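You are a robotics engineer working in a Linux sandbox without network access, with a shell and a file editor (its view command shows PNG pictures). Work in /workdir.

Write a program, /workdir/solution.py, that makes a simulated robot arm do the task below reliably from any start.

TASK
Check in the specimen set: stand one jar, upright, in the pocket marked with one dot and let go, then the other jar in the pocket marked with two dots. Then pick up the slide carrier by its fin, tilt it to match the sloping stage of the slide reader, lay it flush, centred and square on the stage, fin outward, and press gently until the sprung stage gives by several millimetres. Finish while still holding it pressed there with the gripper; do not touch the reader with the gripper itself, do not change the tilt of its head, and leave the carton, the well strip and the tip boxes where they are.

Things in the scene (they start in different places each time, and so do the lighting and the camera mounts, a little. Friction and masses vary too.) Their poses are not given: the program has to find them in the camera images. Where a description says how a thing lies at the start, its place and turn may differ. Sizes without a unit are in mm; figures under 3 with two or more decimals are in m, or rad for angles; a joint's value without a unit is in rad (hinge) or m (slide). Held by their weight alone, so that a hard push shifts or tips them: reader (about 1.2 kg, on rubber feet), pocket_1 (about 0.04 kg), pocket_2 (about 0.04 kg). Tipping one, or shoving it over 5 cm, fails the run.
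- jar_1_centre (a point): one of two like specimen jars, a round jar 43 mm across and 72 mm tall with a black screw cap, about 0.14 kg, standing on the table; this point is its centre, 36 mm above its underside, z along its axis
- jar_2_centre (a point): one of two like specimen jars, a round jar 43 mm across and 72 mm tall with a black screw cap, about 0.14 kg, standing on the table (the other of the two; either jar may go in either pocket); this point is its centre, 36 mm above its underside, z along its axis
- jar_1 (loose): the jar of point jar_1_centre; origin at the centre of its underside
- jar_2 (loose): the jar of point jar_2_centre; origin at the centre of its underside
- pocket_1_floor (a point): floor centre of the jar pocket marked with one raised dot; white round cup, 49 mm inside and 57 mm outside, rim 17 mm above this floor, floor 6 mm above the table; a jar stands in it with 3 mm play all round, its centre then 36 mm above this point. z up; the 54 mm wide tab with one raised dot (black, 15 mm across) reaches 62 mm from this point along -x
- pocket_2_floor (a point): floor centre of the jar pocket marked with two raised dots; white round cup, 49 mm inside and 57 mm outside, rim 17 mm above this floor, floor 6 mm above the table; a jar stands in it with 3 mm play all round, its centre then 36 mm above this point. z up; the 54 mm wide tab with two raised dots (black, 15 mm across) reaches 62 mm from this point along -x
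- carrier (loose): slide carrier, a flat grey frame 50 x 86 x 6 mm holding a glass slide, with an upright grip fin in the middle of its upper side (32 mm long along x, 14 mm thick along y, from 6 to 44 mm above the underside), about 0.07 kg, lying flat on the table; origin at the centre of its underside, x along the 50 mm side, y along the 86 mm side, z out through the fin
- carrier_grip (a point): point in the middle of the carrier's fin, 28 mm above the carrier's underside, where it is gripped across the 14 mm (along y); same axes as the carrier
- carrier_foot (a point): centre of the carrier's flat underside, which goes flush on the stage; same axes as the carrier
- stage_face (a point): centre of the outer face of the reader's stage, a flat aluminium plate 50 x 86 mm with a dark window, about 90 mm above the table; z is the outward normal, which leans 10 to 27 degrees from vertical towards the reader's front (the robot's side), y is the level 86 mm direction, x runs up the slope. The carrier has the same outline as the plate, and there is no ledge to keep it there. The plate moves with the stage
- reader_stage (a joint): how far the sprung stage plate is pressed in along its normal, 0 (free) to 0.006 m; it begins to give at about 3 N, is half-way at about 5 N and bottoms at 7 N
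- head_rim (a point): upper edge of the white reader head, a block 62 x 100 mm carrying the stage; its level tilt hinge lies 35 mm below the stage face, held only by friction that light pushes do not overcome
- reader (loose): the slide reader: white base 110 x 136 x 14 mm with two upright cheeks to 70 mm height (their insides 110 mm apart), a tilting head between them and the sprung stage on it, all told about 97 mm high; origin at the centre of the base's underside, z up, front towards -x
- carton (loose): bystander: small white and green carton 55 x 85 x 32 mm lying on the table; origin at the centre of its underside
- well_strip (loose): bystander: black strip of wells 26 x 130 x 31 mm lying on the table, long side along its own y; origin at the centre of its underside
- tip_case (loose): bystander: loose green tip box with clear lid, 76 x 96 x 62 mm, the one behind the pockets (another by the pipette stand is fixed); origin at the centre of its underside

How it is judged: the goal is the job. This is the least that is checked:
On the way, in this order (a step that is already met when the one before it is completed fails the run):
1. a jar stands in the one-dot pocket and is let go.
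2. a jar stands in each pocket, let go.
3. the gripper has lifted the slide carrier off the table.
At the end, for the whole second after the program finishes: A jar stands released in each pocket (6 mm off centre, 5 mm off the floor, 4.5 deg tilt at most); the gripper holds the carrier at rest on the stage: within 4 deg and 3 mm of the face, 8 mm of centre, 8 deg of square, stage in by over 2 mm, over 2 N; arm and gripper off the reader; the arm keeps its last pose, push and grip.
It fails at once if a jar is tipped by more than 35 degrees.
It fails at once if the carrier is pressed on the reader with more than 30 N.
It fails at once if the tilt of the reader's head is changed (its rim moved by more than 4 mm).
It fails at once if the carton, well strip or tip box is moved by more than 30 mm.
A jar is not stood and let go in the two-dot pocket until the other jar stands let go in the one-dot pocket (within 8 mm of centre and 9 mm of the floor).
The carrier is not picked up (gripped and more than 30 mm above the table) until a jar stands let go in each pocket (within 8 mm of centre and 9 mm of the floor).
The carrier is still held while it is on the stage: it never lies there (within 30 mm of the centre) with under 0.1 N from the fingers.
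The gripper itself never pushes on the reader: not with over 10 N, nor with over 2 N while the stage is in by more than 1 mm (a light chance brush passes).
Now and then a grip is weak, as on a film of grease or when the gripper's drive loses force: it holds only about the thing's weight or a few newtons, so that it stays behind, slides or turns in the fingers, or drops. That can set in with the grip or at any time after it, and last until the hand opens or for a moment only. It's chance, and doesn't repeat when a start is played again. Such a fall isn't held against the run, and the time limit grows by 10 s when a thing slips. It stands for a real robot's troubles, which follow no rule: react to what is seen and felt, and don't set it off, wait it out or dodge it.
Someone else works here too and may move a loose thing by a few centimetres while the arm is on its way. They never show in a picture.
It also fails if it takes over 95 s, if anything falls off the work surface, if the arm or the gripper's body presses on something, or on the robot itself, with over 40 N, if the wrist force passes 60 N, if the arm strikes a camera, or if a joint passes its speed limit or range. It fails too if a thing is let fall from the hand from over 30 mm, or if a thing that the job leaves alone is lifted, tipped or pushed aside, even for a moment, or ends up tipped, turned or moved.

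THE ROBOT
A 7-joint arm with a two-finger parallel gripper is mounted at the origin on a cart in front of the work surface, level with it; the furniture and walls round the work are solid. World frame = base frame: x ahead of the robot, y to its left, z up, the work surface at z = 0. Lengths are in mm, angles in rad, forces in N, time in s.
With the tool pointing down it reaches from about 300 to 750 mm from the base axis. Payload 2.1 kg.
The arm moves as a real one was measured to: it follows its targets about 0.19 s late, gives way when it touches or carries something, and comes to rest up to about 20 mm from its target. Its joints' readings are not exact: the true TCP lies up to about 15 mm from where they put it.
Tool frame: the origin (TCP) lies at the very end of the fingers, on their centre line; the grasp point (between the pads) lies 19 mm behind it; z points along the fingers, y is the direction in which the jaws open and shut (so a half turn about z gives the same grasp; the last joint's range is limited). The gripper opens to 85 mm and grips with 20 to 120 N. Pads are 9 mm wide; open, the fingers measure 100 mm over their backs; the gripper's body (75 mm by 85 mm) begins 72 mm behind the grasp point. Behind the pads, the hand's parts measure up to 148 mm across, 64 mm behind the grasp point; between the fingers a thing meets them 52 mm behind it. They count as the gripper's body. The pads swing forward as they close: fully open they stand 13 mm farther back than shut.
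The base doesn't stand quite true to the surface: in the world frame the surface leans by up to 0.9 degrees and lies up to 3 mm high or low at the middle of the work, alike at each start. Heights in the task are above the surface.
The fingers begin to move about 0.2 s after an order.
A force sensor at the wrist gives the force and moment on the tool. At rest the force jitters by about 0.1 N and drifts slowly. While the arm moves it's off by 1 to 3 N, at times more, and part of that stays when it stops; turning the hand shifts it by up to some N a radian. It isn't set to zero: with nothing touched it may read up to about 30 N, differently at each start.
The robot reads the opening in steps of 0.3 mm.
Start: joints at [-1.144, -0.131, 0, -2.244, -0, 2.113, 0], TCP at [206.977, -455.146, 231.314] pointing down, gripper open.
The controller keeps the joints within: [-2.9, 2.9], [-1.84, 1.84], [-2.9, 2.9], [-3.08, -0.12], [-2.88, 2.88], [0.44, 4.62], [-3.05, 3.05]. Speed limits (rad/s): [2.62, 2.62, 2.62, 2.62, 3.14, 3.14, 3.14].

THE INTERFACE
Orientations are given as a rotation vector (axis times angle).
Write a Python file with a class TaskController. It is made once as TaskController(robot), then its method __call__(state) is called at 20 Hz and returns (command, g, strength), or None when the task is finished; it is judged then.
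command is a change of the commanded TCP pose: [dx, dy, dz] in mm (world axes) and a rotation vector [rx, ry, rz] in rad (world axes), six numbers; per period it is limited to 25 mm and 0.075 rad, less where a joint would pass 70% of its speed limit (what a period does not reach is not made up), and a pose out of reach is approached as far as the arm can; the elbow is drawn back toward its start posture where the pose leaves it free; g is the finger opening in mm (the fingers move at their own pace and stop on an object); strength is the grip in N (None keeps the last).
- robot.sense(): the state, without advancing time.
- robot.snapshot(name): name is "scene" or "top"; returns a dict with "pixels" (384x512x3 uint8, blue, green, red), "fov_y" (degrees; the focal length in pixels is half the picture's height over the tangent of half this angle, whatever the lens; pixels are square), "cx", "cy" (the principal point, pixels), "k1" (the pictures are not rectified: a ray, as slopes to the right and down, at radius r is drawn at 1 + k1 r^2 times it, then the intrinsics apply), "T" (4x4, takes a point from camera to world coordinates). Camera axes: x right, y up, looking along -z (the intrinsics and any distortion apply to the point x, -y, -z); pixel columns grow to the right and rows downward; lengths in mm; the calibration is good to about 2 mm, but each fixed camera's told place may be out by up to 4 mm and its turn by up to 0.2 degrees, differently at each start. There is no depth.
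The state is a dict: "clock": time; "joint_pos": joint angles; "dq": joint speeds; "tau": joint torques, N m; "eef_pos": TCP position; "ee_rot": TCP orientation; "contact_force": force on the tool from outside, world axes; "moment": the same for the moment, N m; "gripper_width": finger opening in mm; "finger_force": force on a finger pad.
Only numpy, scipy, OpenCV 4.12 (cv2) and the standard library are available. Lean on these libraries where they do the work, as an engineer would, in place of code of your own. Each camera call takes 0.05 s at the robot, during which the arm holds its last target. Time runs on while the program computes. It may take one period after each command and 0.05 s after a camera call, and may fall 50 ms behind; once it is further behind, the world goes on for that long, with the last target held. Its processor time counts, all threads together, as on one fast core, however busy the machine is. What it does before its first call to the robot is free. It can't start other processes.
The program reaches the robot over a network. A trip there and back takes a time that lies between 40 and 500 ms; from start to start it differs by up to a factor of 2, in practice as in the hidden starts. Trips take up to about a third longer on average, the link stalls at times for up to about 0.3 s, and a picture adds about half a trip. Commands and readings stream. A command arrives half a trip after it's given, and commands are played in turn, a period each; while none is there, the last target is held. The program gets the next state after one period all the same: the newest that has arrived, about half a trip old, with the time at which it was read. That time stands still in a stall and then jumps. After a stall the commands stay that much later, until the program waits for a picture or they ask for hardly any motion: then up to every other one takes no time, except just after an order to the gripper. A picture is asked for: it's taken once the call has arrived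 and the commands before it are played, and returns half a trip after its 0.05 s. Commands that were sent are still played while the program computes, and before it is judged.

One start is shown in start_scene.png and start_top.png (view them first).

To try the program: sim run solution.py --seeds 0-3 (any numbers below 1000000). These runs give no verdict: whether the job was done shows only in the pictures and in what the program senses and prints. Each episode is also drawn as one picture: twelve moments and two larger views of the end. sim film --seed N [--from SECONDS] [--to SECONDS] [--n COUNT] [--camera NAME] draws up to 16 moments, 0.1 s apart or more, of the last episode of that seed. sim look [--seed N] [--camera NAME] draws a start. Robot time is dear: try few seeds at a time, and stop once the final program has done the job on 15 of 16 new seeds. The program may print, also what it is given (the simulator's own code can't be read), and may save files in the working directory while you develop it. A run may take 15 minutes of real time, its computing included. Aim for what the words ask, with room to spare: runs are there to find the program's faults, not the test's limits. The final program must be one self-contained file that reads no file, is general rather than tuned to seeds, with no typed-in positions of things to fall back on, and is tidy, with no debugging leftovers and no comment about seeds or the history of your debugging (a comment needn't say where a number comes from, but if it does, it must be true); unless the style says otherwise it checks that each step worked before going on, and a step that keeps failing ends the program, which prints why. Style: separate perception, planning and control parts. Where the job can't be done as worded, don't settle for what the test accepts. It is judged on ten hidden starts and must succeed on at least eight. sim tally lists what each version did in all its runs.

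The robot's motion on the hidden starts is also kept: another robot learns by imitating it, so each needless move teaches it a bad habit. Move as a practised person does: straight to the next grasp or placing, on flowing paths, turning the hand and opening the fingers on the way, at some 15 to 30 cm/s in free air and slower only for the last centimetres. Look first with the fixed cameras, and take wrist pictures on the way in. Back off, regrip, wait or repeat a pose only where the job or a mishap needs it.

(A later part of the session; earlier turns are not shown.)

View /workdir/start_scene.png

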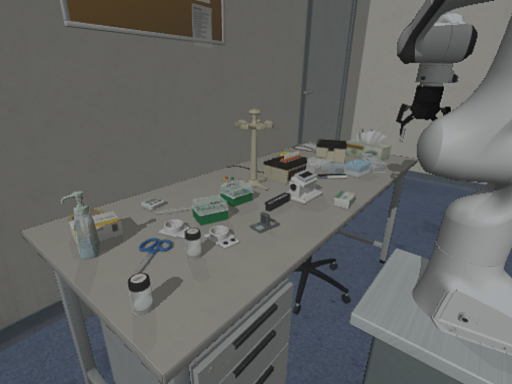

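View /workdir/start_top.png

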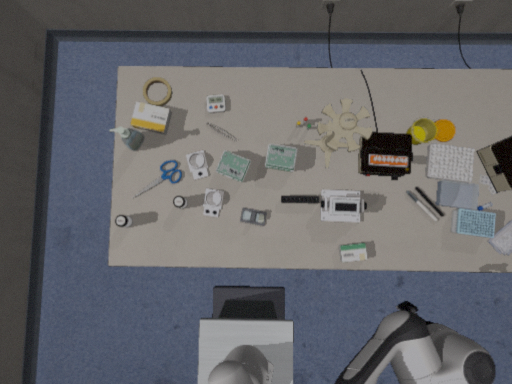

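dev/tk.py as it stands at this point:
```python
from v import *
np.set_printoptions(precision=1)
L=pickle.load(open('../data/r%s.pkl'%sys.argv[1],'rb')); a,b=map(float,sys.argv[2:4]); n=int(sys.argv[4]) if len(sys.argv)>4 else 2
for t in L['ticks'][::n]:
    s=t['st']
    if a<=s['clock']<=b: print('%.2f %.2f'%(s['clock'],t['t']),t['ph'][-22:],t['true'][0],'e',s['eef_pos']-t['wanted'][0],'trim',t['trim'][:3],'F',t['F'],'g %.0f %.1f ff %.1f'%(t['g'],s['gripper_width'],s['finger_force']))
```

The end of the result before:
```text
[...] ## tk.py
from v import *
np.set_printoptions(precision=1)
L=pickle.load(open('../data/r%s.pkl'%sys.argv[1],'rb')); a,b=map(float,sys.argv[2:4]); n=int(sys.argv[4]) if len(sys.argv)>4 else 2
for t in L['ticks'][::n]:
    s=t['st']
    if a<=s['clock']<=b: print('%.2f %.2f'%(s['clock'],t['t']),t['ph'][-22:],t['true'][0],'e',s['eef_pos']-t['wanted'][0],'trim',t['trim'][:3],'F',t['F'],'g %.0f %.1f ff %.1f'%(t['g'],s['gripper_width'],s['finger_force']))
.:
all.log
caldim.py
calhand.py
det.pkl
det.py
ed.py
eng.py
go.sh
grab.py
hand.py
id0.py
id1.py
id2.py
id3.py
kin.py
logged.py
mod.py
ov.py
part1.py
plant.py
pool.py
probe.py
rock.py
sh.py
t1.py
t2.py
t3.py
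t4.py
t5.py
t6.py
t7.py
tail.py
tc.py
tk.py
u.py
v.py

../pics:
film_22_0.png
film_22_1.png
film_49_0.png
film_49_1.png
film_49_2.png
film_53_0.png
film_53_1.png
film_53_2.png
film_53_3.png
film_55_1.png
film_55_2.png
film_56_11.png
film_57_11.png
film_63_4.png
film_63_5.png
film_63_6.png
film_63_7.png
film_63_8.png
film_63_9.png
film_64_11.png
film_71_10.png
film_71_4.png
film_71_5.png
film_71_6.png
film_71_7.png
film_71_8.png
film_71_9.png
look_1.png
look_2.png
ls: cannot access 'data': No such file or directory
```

View /workdir/pics/film_71_5.png

```bash
cd /workdir; tail -150 dev/all.log | grep -v -E "drawn|KEY" | cut -c1-220; cd dev; python tk.py 5 9.6 11.2 1; cat rock.py
```

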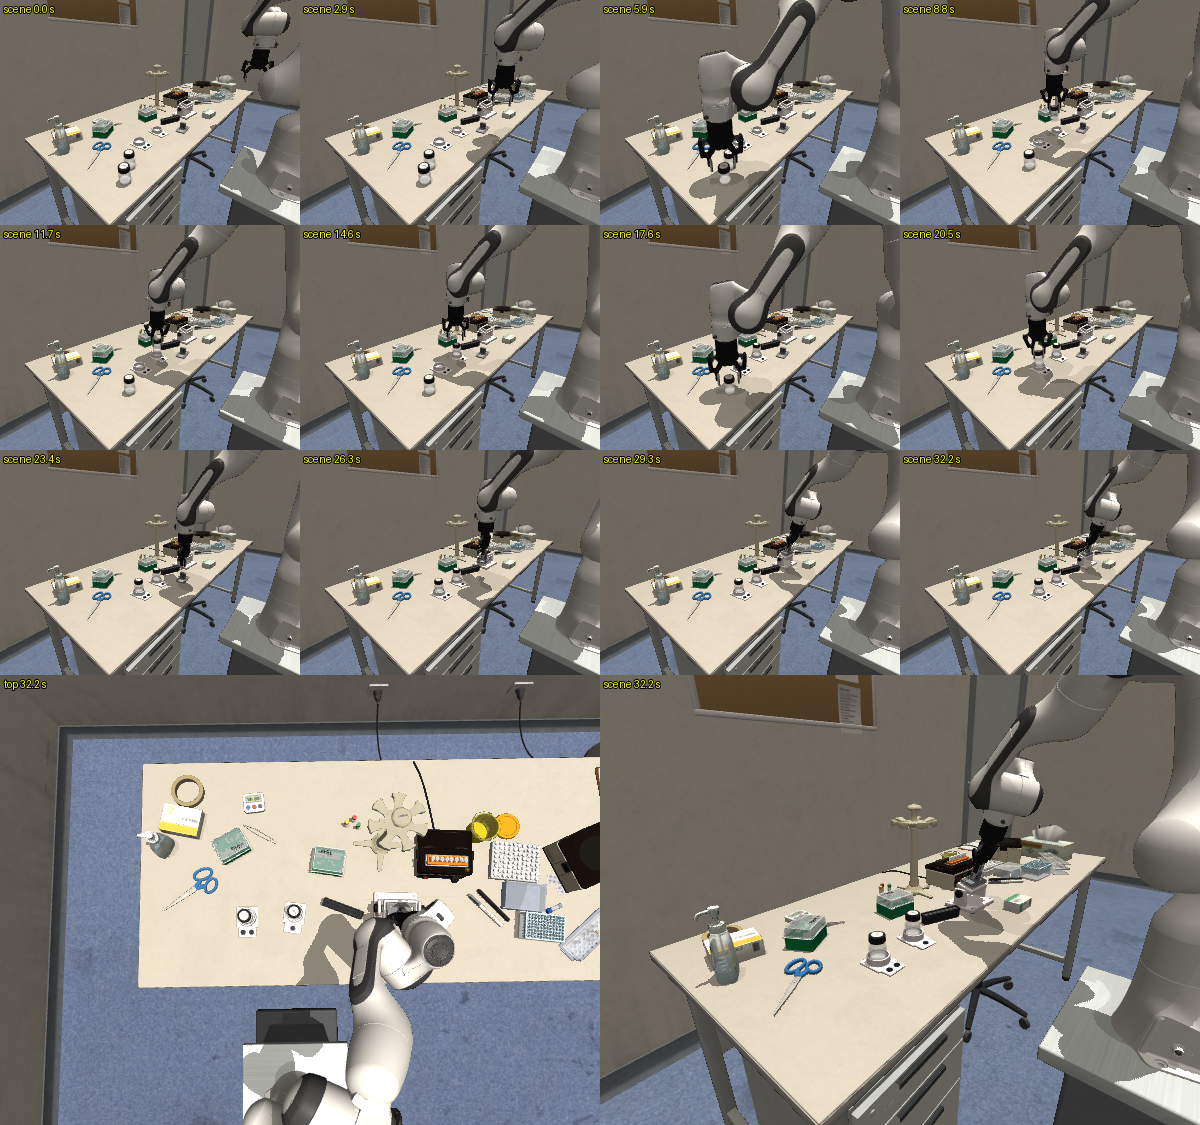

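```text
      6.0   close_in 0.05s [1.3 0.5 3.9] [0.1 0.1 0.1]
      6.5   grip True 0.55s w 38.5 ff 52.3 [0.5 1.1 0.2]
      9.3 hand [-1.  -0.8 -3.4] [ 0.   0.1 -0.4] v [ 0.2 -2.7 -0.2] cpu 0.06
      9.3   inhand [ 0.1  0.  34.8] same  cpu 0.00
     10.5   touch 1.15s True [-0.2  0.2 18.2] F [-2.1  0.5  6.5]
    Trying again: the jar came down on the pocket's rim.
     11.9 hand [-0.1  0.1  0.1] [-0.1 -0.3 -0.2] v [ 0.4 -1.8  0.4] cpu 0.02
     11.9   inhand [ 0.2  0.  34.9] same  cpu 0.00
     13.4   touch 1.50s True [0.9 0.4 2.5] F [-0.7 -0.1  2.7]
     15.9 hand [-0.1  0.1 -1.3] [0.1 0.2 0.1] v [0.1 0.7 0.1] cpu 0.03
     17.2   close_in 0.00s [0.8 0.  4.2] [0. 0. 0.]
     17.8   grip True 0.55s w 38.9 ff 43.5 [-1.   0.9 -8. ]
     19.4 hand [ 0.2 -0.   1.7] [0.1 0.  0.2] v [ 0.4 -1.3  0.4] cpu 0.02
     19.4   inhand [-0.2  0.  33.8] same  cpu 0.00
     20.8   touch 1.47s True [0.4 1.9 5.6] F [-1.4 -0.4  4.1]
     23.4 hand [-2.2 -0.5  5.2] [-0.2 -0.5 -0.3] v [-1.2 -6.3  0.3] cpu 0.03
     24.6   close_in 0.05s [0.1 0.5 3.4] [-0. -0. -0.]
     25.2   grip True 0.54s w 12.3 ff 51.8 [ 0.6 -0.2 -0.1]
     27.3 hand [ 3.3  1.6 -8.4] [0.  0.  0.6] v [-0.3 -1.2  0.3] cpu 0.06
     27.3   inhand [-0.1  0.  12.3] same ((0.0, 0.0), 0.0, [0.13097906, 0.084377386, 0.15418907]) cpu 0.03
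     29.2   touch 1.88s True [-0.8 -0.7 -0.9] F [-1.   0.4  2.1]
     30.7   press 1.50s tilt 17.1 F [-0.8 -0.8 -5.7] M [ 151.  -218.    26.5] cop [-10.2  -1.4   0. ] pose (array([ 0.6, -1.6, -6. ]), array([-0.1, -0.4,  0.1]))
seed 6: ran (33.88 s, 0.97 s of it while the program computed)
  peaks (forces smoothed over 0.04 s; joint_speed as a share of its limit): {'wrist_N': 6.3, 'joint_speed': 0.51}
  printed:
      5.1 hand [-0.1  2.4  0.4] [-0.1 -0.1  0.2] v [-2.1  9.8 -3.7] cpu 0.04
      6.5   close_in 0.05s [0.9 0.4 5.8] [ 0.1  0.  -0.1]
      7.1   grip True 0.60s w 38.9 ff 51.6 [-0.  -0.2  0.5]
     10.2 hand [-1.3 -0.9 -0.6] [0.6 0.3 0.1] v [-0.7 -3.1 -1. ] cpu 0.02
     10.2   inhand [ 0.2  0.  35.2] same  cpu 0.00
     11.9   touch 1.62s True [0.4 0.6 2.4] F [-0.1  0.   2.4]
     14.4 hand [ 0.1 -0.3 -0.1] [-0.1  0.3 -0.4] v [0.2 1.7 1.1] cpu 0.03
     15.9   close_in 0.05s [0.7 0.9 3.7] [ 0.2  0.1 -0.1]
     16.5   grip True 0.60s w 38.9 ff 53.5 [0.4 1.1 0.5]
     18.6 hand [ 0.1 -0.2 -1.2] [ 0.4  0.5 -0.2] v [ 0.2 -0.6  0.2] cpu 0.02
     18.6   inhand [-1.   0.  35.5] same  cpu 0.00
     21.5   touch 2.88s True [0.6 0.9 0.8] F [-0.3  0.   2.3]
     23.9 hand [-0.  -0.   3.7] [-0.2 -0.4  0.2] v [-0.9 -1.9  2.1] cpu 0.04
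     25.4   close_in 0.05s [-0.5 -0.3  5.9] [-0.  -0.  -0.3]
     25.9   grip True 0.58s w 12.3 ff 51.4 [ 1.3 -1.2  0.6]
     29.1 hand [-1.  -0.1  1.7] [ 0.1 -0.2  0.7] v [-2.1 -4.7 -0.6] cpu 0.05
     29.1   inhand [-0.1 -0.  12.8] same ((0.0, 6.0), 0.029889697, [0.01323514, 0.11483629, 0.13896245]) cpu 0.03
     31.0   touch 1.93s True [-0.6  0.  -0.1] F [-1.5  0.9  2.2]
     32.3   press 1.30s tilt 23.5 F [-1.7 -0.7 -6.2] M [ 139.3 -269.    35.9] cop [ 5.9 -0.1  0. ] pose (array([ 0.7, -0.8, -4.8]), array([-0.1, -0.3,  0. ]))
seed 7: ran (29.27 s, 0.62 s of it while the program computed)
  peaks (forces smoothed over 0.04 s; joint_speed as a share of its limit): {'wrist_N': 8.54, 'joint_speed': 0.59}
  printed:
      4.2 hand [0.8 0.4 2.1] [-0.3 -0.2 -0.4] v [-1.5  9.6 -3. ] cpu 0.05
      5.5   close_in 0.05s [ 1.3 -0.5  3.4] [-0.  -0.  -0.1]
      6.1   grip True 0.55s w 38.5 ff 53.1 [ 0.3  0.5 -1.1]
      7.7 hand [-0.4  0.  -3.2] [0.7 0.5 0.2] v [ 0.6 -0.5  0.7] cpu 0.05
      7.7   inhand [-0.7  0.  36.8] same  cpu 0.00
      9.2   touch 1.53s True [0.2 1.4 1.2] F [-0.5 -0.   2.5]
     11.4 hand [0.2 0.4 0.6] [-0.2 -0.  -0.2] v [-0.3  0.4  0.3] cpu 0.04
     13.0   close_in 0.00s [0.8 0.4 2.9] [-0.  -0.   0.2]
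     13.5   grip True 0.55s w 39.2 ff 52.1 [ 1.5 -0.2  0.2]
     16.7 hand [-0.9 -0.6  0.9] [0.3 0.1 0.6] v [-1.  -3.7 -2.2] cpu 0.03
     16.7   inhand [-0.5  0.  34.4] same  cpu 0.00
     18.1   touch 1.44s True [0.1 0.2 1.6] F [-1.1  0.2  4.1]
     20.1 hand [-0.2  0.1  0.8] [-0.   0.3 -0.8] v [ 0.7 -2.4  0.3] cpu 0.02
     21.2   close_in 0.04s [-0.2 -0.4  2.8] [-0.1  0.  -0. ]
     21.8   grip True 0.55s w 12.3 ff 51.0 [ 0.7 -0.6 -0.3]
     24.6 hand [0.6 0.4 1.8] [-0.2 -0.1  0. ] v [ 0.4 -2.9 -1.7] cpu 0.02
     24.6   inhand [-0.3 -0.  12.8] same ((-0.75, 1.5), 0.0018634005, [0.10601905, 0.092912525, 0.15260814]) cpu 0.02
     26.3   touch 1.72s True [-0.5 -0.4 -0.4] F [-1.6  0.6  2. ]
     27.8   press 1.50s tilt 17.0 F [-1.  -1.1 -6. ] M [ 334.9 -229.5    9.2] cop [-2.4 20.   0. ] pose (array([ 0.6, -1.7, -6.1]), array([-0.2, -0.5,  0.1]))
seed 8: ran (31.67 s, 1.06 s of it while the program computed)
  peaks (forces smoothed over 0.04 s; joint_speed as a share of its limit): {'wrist_N': 8.1, 'joint_speed': 0.41}; upsets: ['jar_1 was moved 16 mm at 4.5 s']
  printed:
      4.7 hand [0.2 0.8 0.6] [-0.1  0.   0.2] v [ 1.1 10.9 -3.1] cpu 0.06
      4.7   again jar True [493.7 275.8] MOVED [ 8.9 13. ] [0.] score 0.90 view 1.00 cpu 0.01
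      6.3   close_in 0.11s [1.6 0.5 3.3] [ 0.1 -0.  -0.1]
      7.0   grip True 0.60s w 39.9 ff 30.0 [-0.3  2.3 -7.4]
      8.4 hand [ 0.3 -0.9  3.2] [0.2 0.2 0.1] v [0.3 0.2 0.3] cpu 0.04
      8.4   inhand [ 0.3  0.  33.6] same  cpu 0.00
     10.2   touch 1.79s True [0.2 0.3 1.5] F [-0.6 -0.2  3.4]
     12.6 hand [-0.2 -0.3 -0.9] [0.1 0.3 0.1] v [-1.8 -0.6  0.6] cpu 0.02
     14.1   close_in 0.09s [-0.3 -0.   3.6] [ 0.1 -0.   0.1]
     14.8   grip True 0.64s w 38.5 ff 52.6 [ 0.1  0.9 -2.5]
     17.2 hand [-0.8 -0.6  3.2] [-0.2  0.1  0.2] v [-0.6 -3.8 -0.3] cpu 0.02
     17.2   inhand [-0.1  0.  36.4] same  cpu 0.00
     18.8   touch 1.56s True [0.3 0.1 3. ] F [-1.2  0.4  5.1]
     21.2 hand [-0.5  0.1  1.2] [-0.1 -0.2  0.4] v [0.3 2.1 0.9] cpu 0.05
     21.2   again carrier True [456.6 123.5] d [ 1.4 -0.7] [2.1] score 0.75 view 1.00 cpu 0.03
     22.6   close_in 0.10s [ 0.3 -0.5  4. ] [ 0.1 -0.   0. ]
     23.2   grip True 0.60s w 12.6 ff 37.9 [ -2.5   2.7 -10.3]
    Trying again: the hand met something on its way.
     26.9 hand [ 0.1  0.9 -0.5] [ 0.  -0.3  0.3] v [ -5.3 -11.2  -5.4] cpu 0.02
     26.9   inhand [-0.1 -0.  11.9] same ((1.5, 0.0), 0.003821419, [0.16703074, 0.080678426, 0.100961596]) cpu 0.03
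     28.7   touch 1.88s True [-0.6 -0.5 -0. ] F [-1.6  0.5  1.9]
     30.1   press 1.40s tilt 20.8 F [-1.1 -0.4 -6.2] M [ 258.9 -149.3   -5.1] cop [ 9.2 30.1  0. ] pose (array([ 1.1, -2.2, -4.9]), array([-0.2, -0.5,  0.1]))
seed 9: ran (31.35 s, 0.86 s of it while the program computed)
  peaks (forces smoothed over 0.04 s; joint_speed as a share of its limit): {'wrist_N': 7.07, 'joint_speed': 0.3}; upsets: ['jar_1 was moved 22 mm at 4.4 s']
  printed:
      5.0 hand [0.7 3.5 3.2] [-0.  -0.2  0.1] v [-6.6  8.3 -9.2] cpu 0.07
      5.0   again jar True [353.1 424.8] MOVED [-19.3 -10.7] [0.] score 0.86 view 1.00 cpu 0.02
      6.5   close_in 0.06s [1.3 0.2 4.1] [0.1 0.  0. ]
      7.1   grip True 0.55s w 38.5 ff 53.4 [0.3 0.2 0.4]
      9.6 hand [-0.4 -0.5  0.3] [ 0.1  0.3 -0.4] v [-0.4 -0.1 -0.8] cpu 0.02
      9.6   inhand [ 0.2  0.  35.6] same  cpu 0.00
     11.0   touch 1.44s True [ 0.4 -0.2  1.8] F [-1.2 -0.3  4.8]
     13.2 hand [-0.2  0.  -0.5] [0.1 0.3 0.3] v [-0.4  1.6  0.8] cpu 0.03
     14.4   close_in 0.00s [0.8 0.8 5.4] [0.1 0.1 0. ]
     14.9   grip True 0.55s w 39.2 ff 52.0 [ 0.8 -0.3 -0. ]
     17.9 hand [-0.3 -0.8 -0.2] [0.3 0.3 0.1] v [-0.  -1.6 -0.9] cpu 0.05
     17.9   inhand [-0.7  0.  35.3] same  cpu 0.00
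     19.6   touch 1.75s True [ 0.7 -0.   1.1] F [-0.4 -0.1  2.4]
     22.3 hand [-0.  -0.4  4.1] [ 0.1  0.2 -0.3] v [ 0.2 -0.1  0.4] cpu 0.04
     23.5   close_in 0.05s [ 0.1 -0.1  3.9] [ 0. -0.  0.]
     24.1   grip True 0.56s w 12.3 ff 51.8 [-0.7  0.1 -0.5]
     26.7 hand [ 0.  -0.4  2. ] [ 0.1 -0.1  0.2] v [-1.9 -4.  -1. ] cpu 0.04
     26.7   inhand [-0.1 -0.  12.6] same ((0.75, 0.0), 0.010229505, [0.13028547, 0.12327157, 0.17055991]) cpu 0.02
     28.5   touch 1.78s True [-0.6 -0.3 -0.5] F [-0.7  0.2  2.1]
     29.9   press 1.40s tilt 14.2 F [-1.2 -0.7 -6. ] M [ 244.1 -238.1   -9.2] cop [-4.3 18.7  0. ] pose (array([ 0.8, -1.4, -5.9]), array([-0.1, -0.4, -0.1]))
seed 10: ran (30.52 s, 1.0 s of it while the program computed)
  peaks (forces smoothed over 0.04 s; joint_speed as a share of its limit): {'wrist_N': 5.98, 'joint_speed': 0.27}
  printed:
      4.9 hand [0.3 1.2 3. ] [-0.1 -0.2 -0. ] v [-2.6 10.  -6.4] cpu 0.05
      6.3   close_in 0.15s [1.  0.5 3.5] [ 0.  -0.1 -0.1]
      6.9   grip True 0.65s w 38.9 ff 52.8 [ 0.1  1.6 -4.4]
      9.5 hand [ 0.2 -0.4 -0.2] [ 0.1  0.4 -0. ] v [ 1.1 -1.4  1.9] cpu 0.02
      9.5   inhand [-0.2  0.  35.7] same  cpu 0.00
     11.0   touch 1.56s True [ 0.5 -0.6  1.3] F [-1.7 -0.7  6.4]
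     13.0 hand [ 0.  -0.  -0.1] [ 0.2  0.1 -0. ] v [-0.4 -0.2 -0.4] cpu 0.02
     14.4   close_in 0.00s [-1.1  0.1  4.4] [0.2 0.1 0. ]
     14.9   grip True 0.55s w 38.9 ff 53.2 [ 0.7 -0.   0.4]
     17.4 hand [-0.3 -0.8 -0.2] [ 0.1  0.2 -0.4] v [-1.  -3.6 -1.2] cpu 0.01
     17.4   inhand [-0.5 -0.  35.4] same  cpu 0.00
     19.1   touch 1.67s True [ 0.8 -0.1  0.6] F [-0.7 -0.   2.4]
     21.4 hand [-0.1 -0.2 -0.7] [-0.1  0.1 -0.1] v [-0.4 -0.9 -0.9] cpu 0.01
     22.6   close_in 0.04s [-0.  -0.8  2.6] [ 0.  -0.1  0.1]
     23.2   grip True 0.56s w 12.3 ff 50.1 [-0.4  0.4  0.1]
     25.9 hand [-1.7 -0.5  4.7] [-0.2 -0.7  0.3] v [ 2.   3.2 -1.5] cpu 0.05
     25.9   inhand [-0.2 -0.  12.9] same ((0.0, 0.0), 0.0, [0.09134776, 0.13327673, 0.16608313]) cpu 0.04
     28.0   touch 2.07s True [ 0.4  0.5 -1.3] F [-1.4  0.7  1.9]
     29.0   press 1.00s tilt 24.9 F [-1.3 -0.6 -5.9] M [ 107.5 -395.9   11.6] cop [-26.4  -1.1   0. ] pose (array([ 1.5,  0.1, -6.1]), array([-0. , -0.6, -0. ]))
7 run
9.78 9.78 stand_jar/touch_down [542.1  -1.1  79.9] e [-1.   1.3  1.1] trim [-1.2  0.8 -0.8] F [0. 0. 0.] g 0 37.5 ff 50.0
9.83 9.83 stand_jar/touch_down [542.1  -1.2  80. ] e [-0.8  1.5  3. ] trim [-1.1  0.8 -0.7] F [-0. -0.  0.] g 0 37.5 ff 50.0
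9.88 9.88 stand_jar/touch_down [542.1  -1.2  79.9] e [-0.8  1.6  5.2] trim [-1.   0.7 -0.7] F [0.  0.1 0. ] g 0 37.5 ff 50.0
9.93 9.93 stand_jar/touch_down [542.1  -1.2  80. ] e [-0.7  1.6  7.5] trim [-0.9  0.6 -0.7] F [-0.   0.1 -0.1] g 0 37.5 ff 50.0
9.98 9.98 stand_jar/touch_down [542.   -1.3  79.8] e [-0.7  1.5  9.5] trim [-0.8  0.6 -0.7] F [0.  0.1 0.1] g 0 37.5 ff 50.0
10.03 10.03 stand_jar/touch_down [542.1  -1.5  79.3] e [-0.7  1.2 11.2] trim [-0.8  0.5 -0.7] F [0.  0.  0.3] g 0 37.5 ff 50.0
10.08 10.08 stand_jar/touch_down [542.1  -1.8  78.1] e [-0.6  0.9 12.3] trim [-0.7  0.5 -0.7] F [-0.1 -0.2  0.4] g 0 37.5 ff 50.0
10.13 10.13 stand_jar/touch_down [542.2  -2.1  76.3] e [-0.5  0.6 12.8] trim [-0.7  0.5 -0.7] F [ 0.1 -0.   0.3] g 0 37.5 ff 50.0
10.18 10.18 stand_jar/touch_down [542.4  -2.3  74.1] e [-0.4  0.4 12.8] trim [-0.6  0.5 -0.7] F [0.2 0.2 0.1] g 0 37.5 ff 50.0
10.23 10.23 stand_jar/touch_down [542.4  -2.4  71.8] e [-0.4  0.3 12.8] trim [-0.6  0.5 -0.7] F [ 0.3 -0.  -0.1] g 0 37.5 ff 50.0
10.28 10.28 stand_jar/touch_down [542.5  -2.5  69.5] e [-0.3  0.2 12.8] trim [-0.6  0.4 -0.7] F [ 0.1 -0.4 -0.5] g 0 37.5 ff 50.0
10.33 10.33 stand_jar/touch_down [542.5  -2.5  67.2] e [-0.3  0.1 12.7] trim [-0.6  0.4 -0.7] F [-0.2 -0.3 -0.2] g 0 37.5 ff 50.0
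10.38 10.38 stand_jar/touch_down [542.5  -2.7  65. ] e [-0.3  0.  12.7] trim [-0.5  0.4 -0.7] F [-0.2 -0.1 -0.1] g 0 37.5 ff 50.0
10.43 10.43 stand_jar/touch_down [542.5  -2.7  62.7] e [-0.2 -0.  12.7] trim [-0.5  0.4 -0.7] F [-0.4  0.2 -0.3] g 0 37.5 ff 50.0
10.48 10.48 stand_jar/touch_down [542.6  -2.8  60.5] e [-0.2 -0.1 12.7] trim [-0.5  0.4 -0.7] F [-0.3  0.5 -0.3] g 0 37.5 ff 50.0
10.53 10.53 recover/brake [542.7  -2.7  59. ] e [-0. -0. 13.] trim [-0.5  0.3 -0.7] F [-2.1  0.5  6.5] g 0 37.5 ff 52.1
10.58 10.58 recover/brake [543.4  -2.6  59. ] e [ 0.6  0.  14.4] trim [-0.5  0.3 -0.7] F [-3.3  0.4 11. ] g 0 37.5 ff 51.2
10.63 10.63 recover/brake [543.8  -2.6  59.1] e [ 1.1  0.1 15.5] trim [-0.6  0.3 -0.7] F [-2.3  0.1  8.4] g 0 37.5 ff 51.2
10.68 10.68 recover/brake [544.1  -2.5  59.2] e [ 1.3  0.1 16. ] trim [-0.7  0.3 -0.7] F [-2.4  0.   8.2] g 0 37.5 ff 51.2
10.73 10.73 recover/move [544.4  -2.5  59.2] e [ 1.6  0.2 15.6] trim [-0.8  0.3 -0.9] F [-0.1 -0.2  0.5] g 0 37.5 ff 51.3
10.78 10.78 recover/move [544.6  -2.4  59.1] e [ 1.8  0.3 14. ] trim [-0.9  0.2 -1.2] F [-0.1 -0.2  1.2] g 0 37.5 ff 51.4
10.83 10.83 recover/move [544.8  -2.4  59.1] e [ 2.1  0.3 11. ] trim [-1.1  0.2 -1.7] F [-0.3 -0.1  1.3] g 0 37.5 ff 51.3
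10.88 10.88 recover/move [545.   -2.4  59.1] e [2.2 0.5 6.9] trim [-1.3  0.2 -2.4] F [-0.4 -0.1  1.5] g 0 37.5 ff 51.4
10.93 10.93 recover/move [545.1  -2.4  59.1] e [2.2 0.6 2.3] trim [-1.4  0.2 -3.2] F [-0.5 -0.2  1.6] g 0 37.5 ff 51.3
10.98 10.98 recover/move [545.1  -2.4  59.1] e [ 2.3  0.7 -2. ] trim [-1.6  0.2 -4.2] F [-0.4 -0.1  1.5] g 0 37.5 ff 51.4
11.03 11.03 recover/move [545.2  -2.3  59.3] e [ 2.3  0.8 -5.4] trim [-1.8  0.1 -5.1] F [ 0.3 -0.3 -1. ] g 0 37.5 ff 50.6
11.08 11.08 recover/move [545.2  -2.4  59.8] e [ 2.3  0.9 -7.2] trim [-2.   0.1 -5.6] F [ 1.8 -0.3 -5.5] g 0 37.5 ff 50.0
11.12 11.13 recover/move [544.9  -2.3  60.3] e [ 1.9  1.  -7.7] trim [-2.1  0.1 -5.9] F [ 2.6 -0.2 -8. ] g 0 37.5 ff 49.9
11.18 11.18 recover/move [543.9  -2.2  61.2] e [ 0.9  1.1 -7.1] trim [-2.2  0.  -5.9] F [ 2.4 -0.2 -8.6] g 0 37.5 ff 50.0

_op=Job.press_carrier
def _rock(s):
    yield from _op(s)
    a=s.arm; st=s.plan.stage(); st=st.shifted(-4*st.R[:,2]); a0=a.aim; n=st.R[:,2]; d=0; o=[]
    for i in range(160):
        d+=np.clip(3*(5.8-a.force@n),-10,10)*.05
        ang=np.radians(7)*np.sin(2*np.pi*i/160); yield a.command((st@Pose(np.zeros(3),turn((0,ang,0)))@st.inverse()@a0).shifted(-d*n),True)
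        o.append([np.degrees(rotvec_of(a.pose.R@a0.R.T)@st.R[:,1]),*a.centre_of_pressure(st)[:2],*(a.force@st.R),(a.pose.p-a0.p)@n])
    print(np.array(o).reshape(20,8,-1).mean(1).T)
Job.press_carrier=_rock
```

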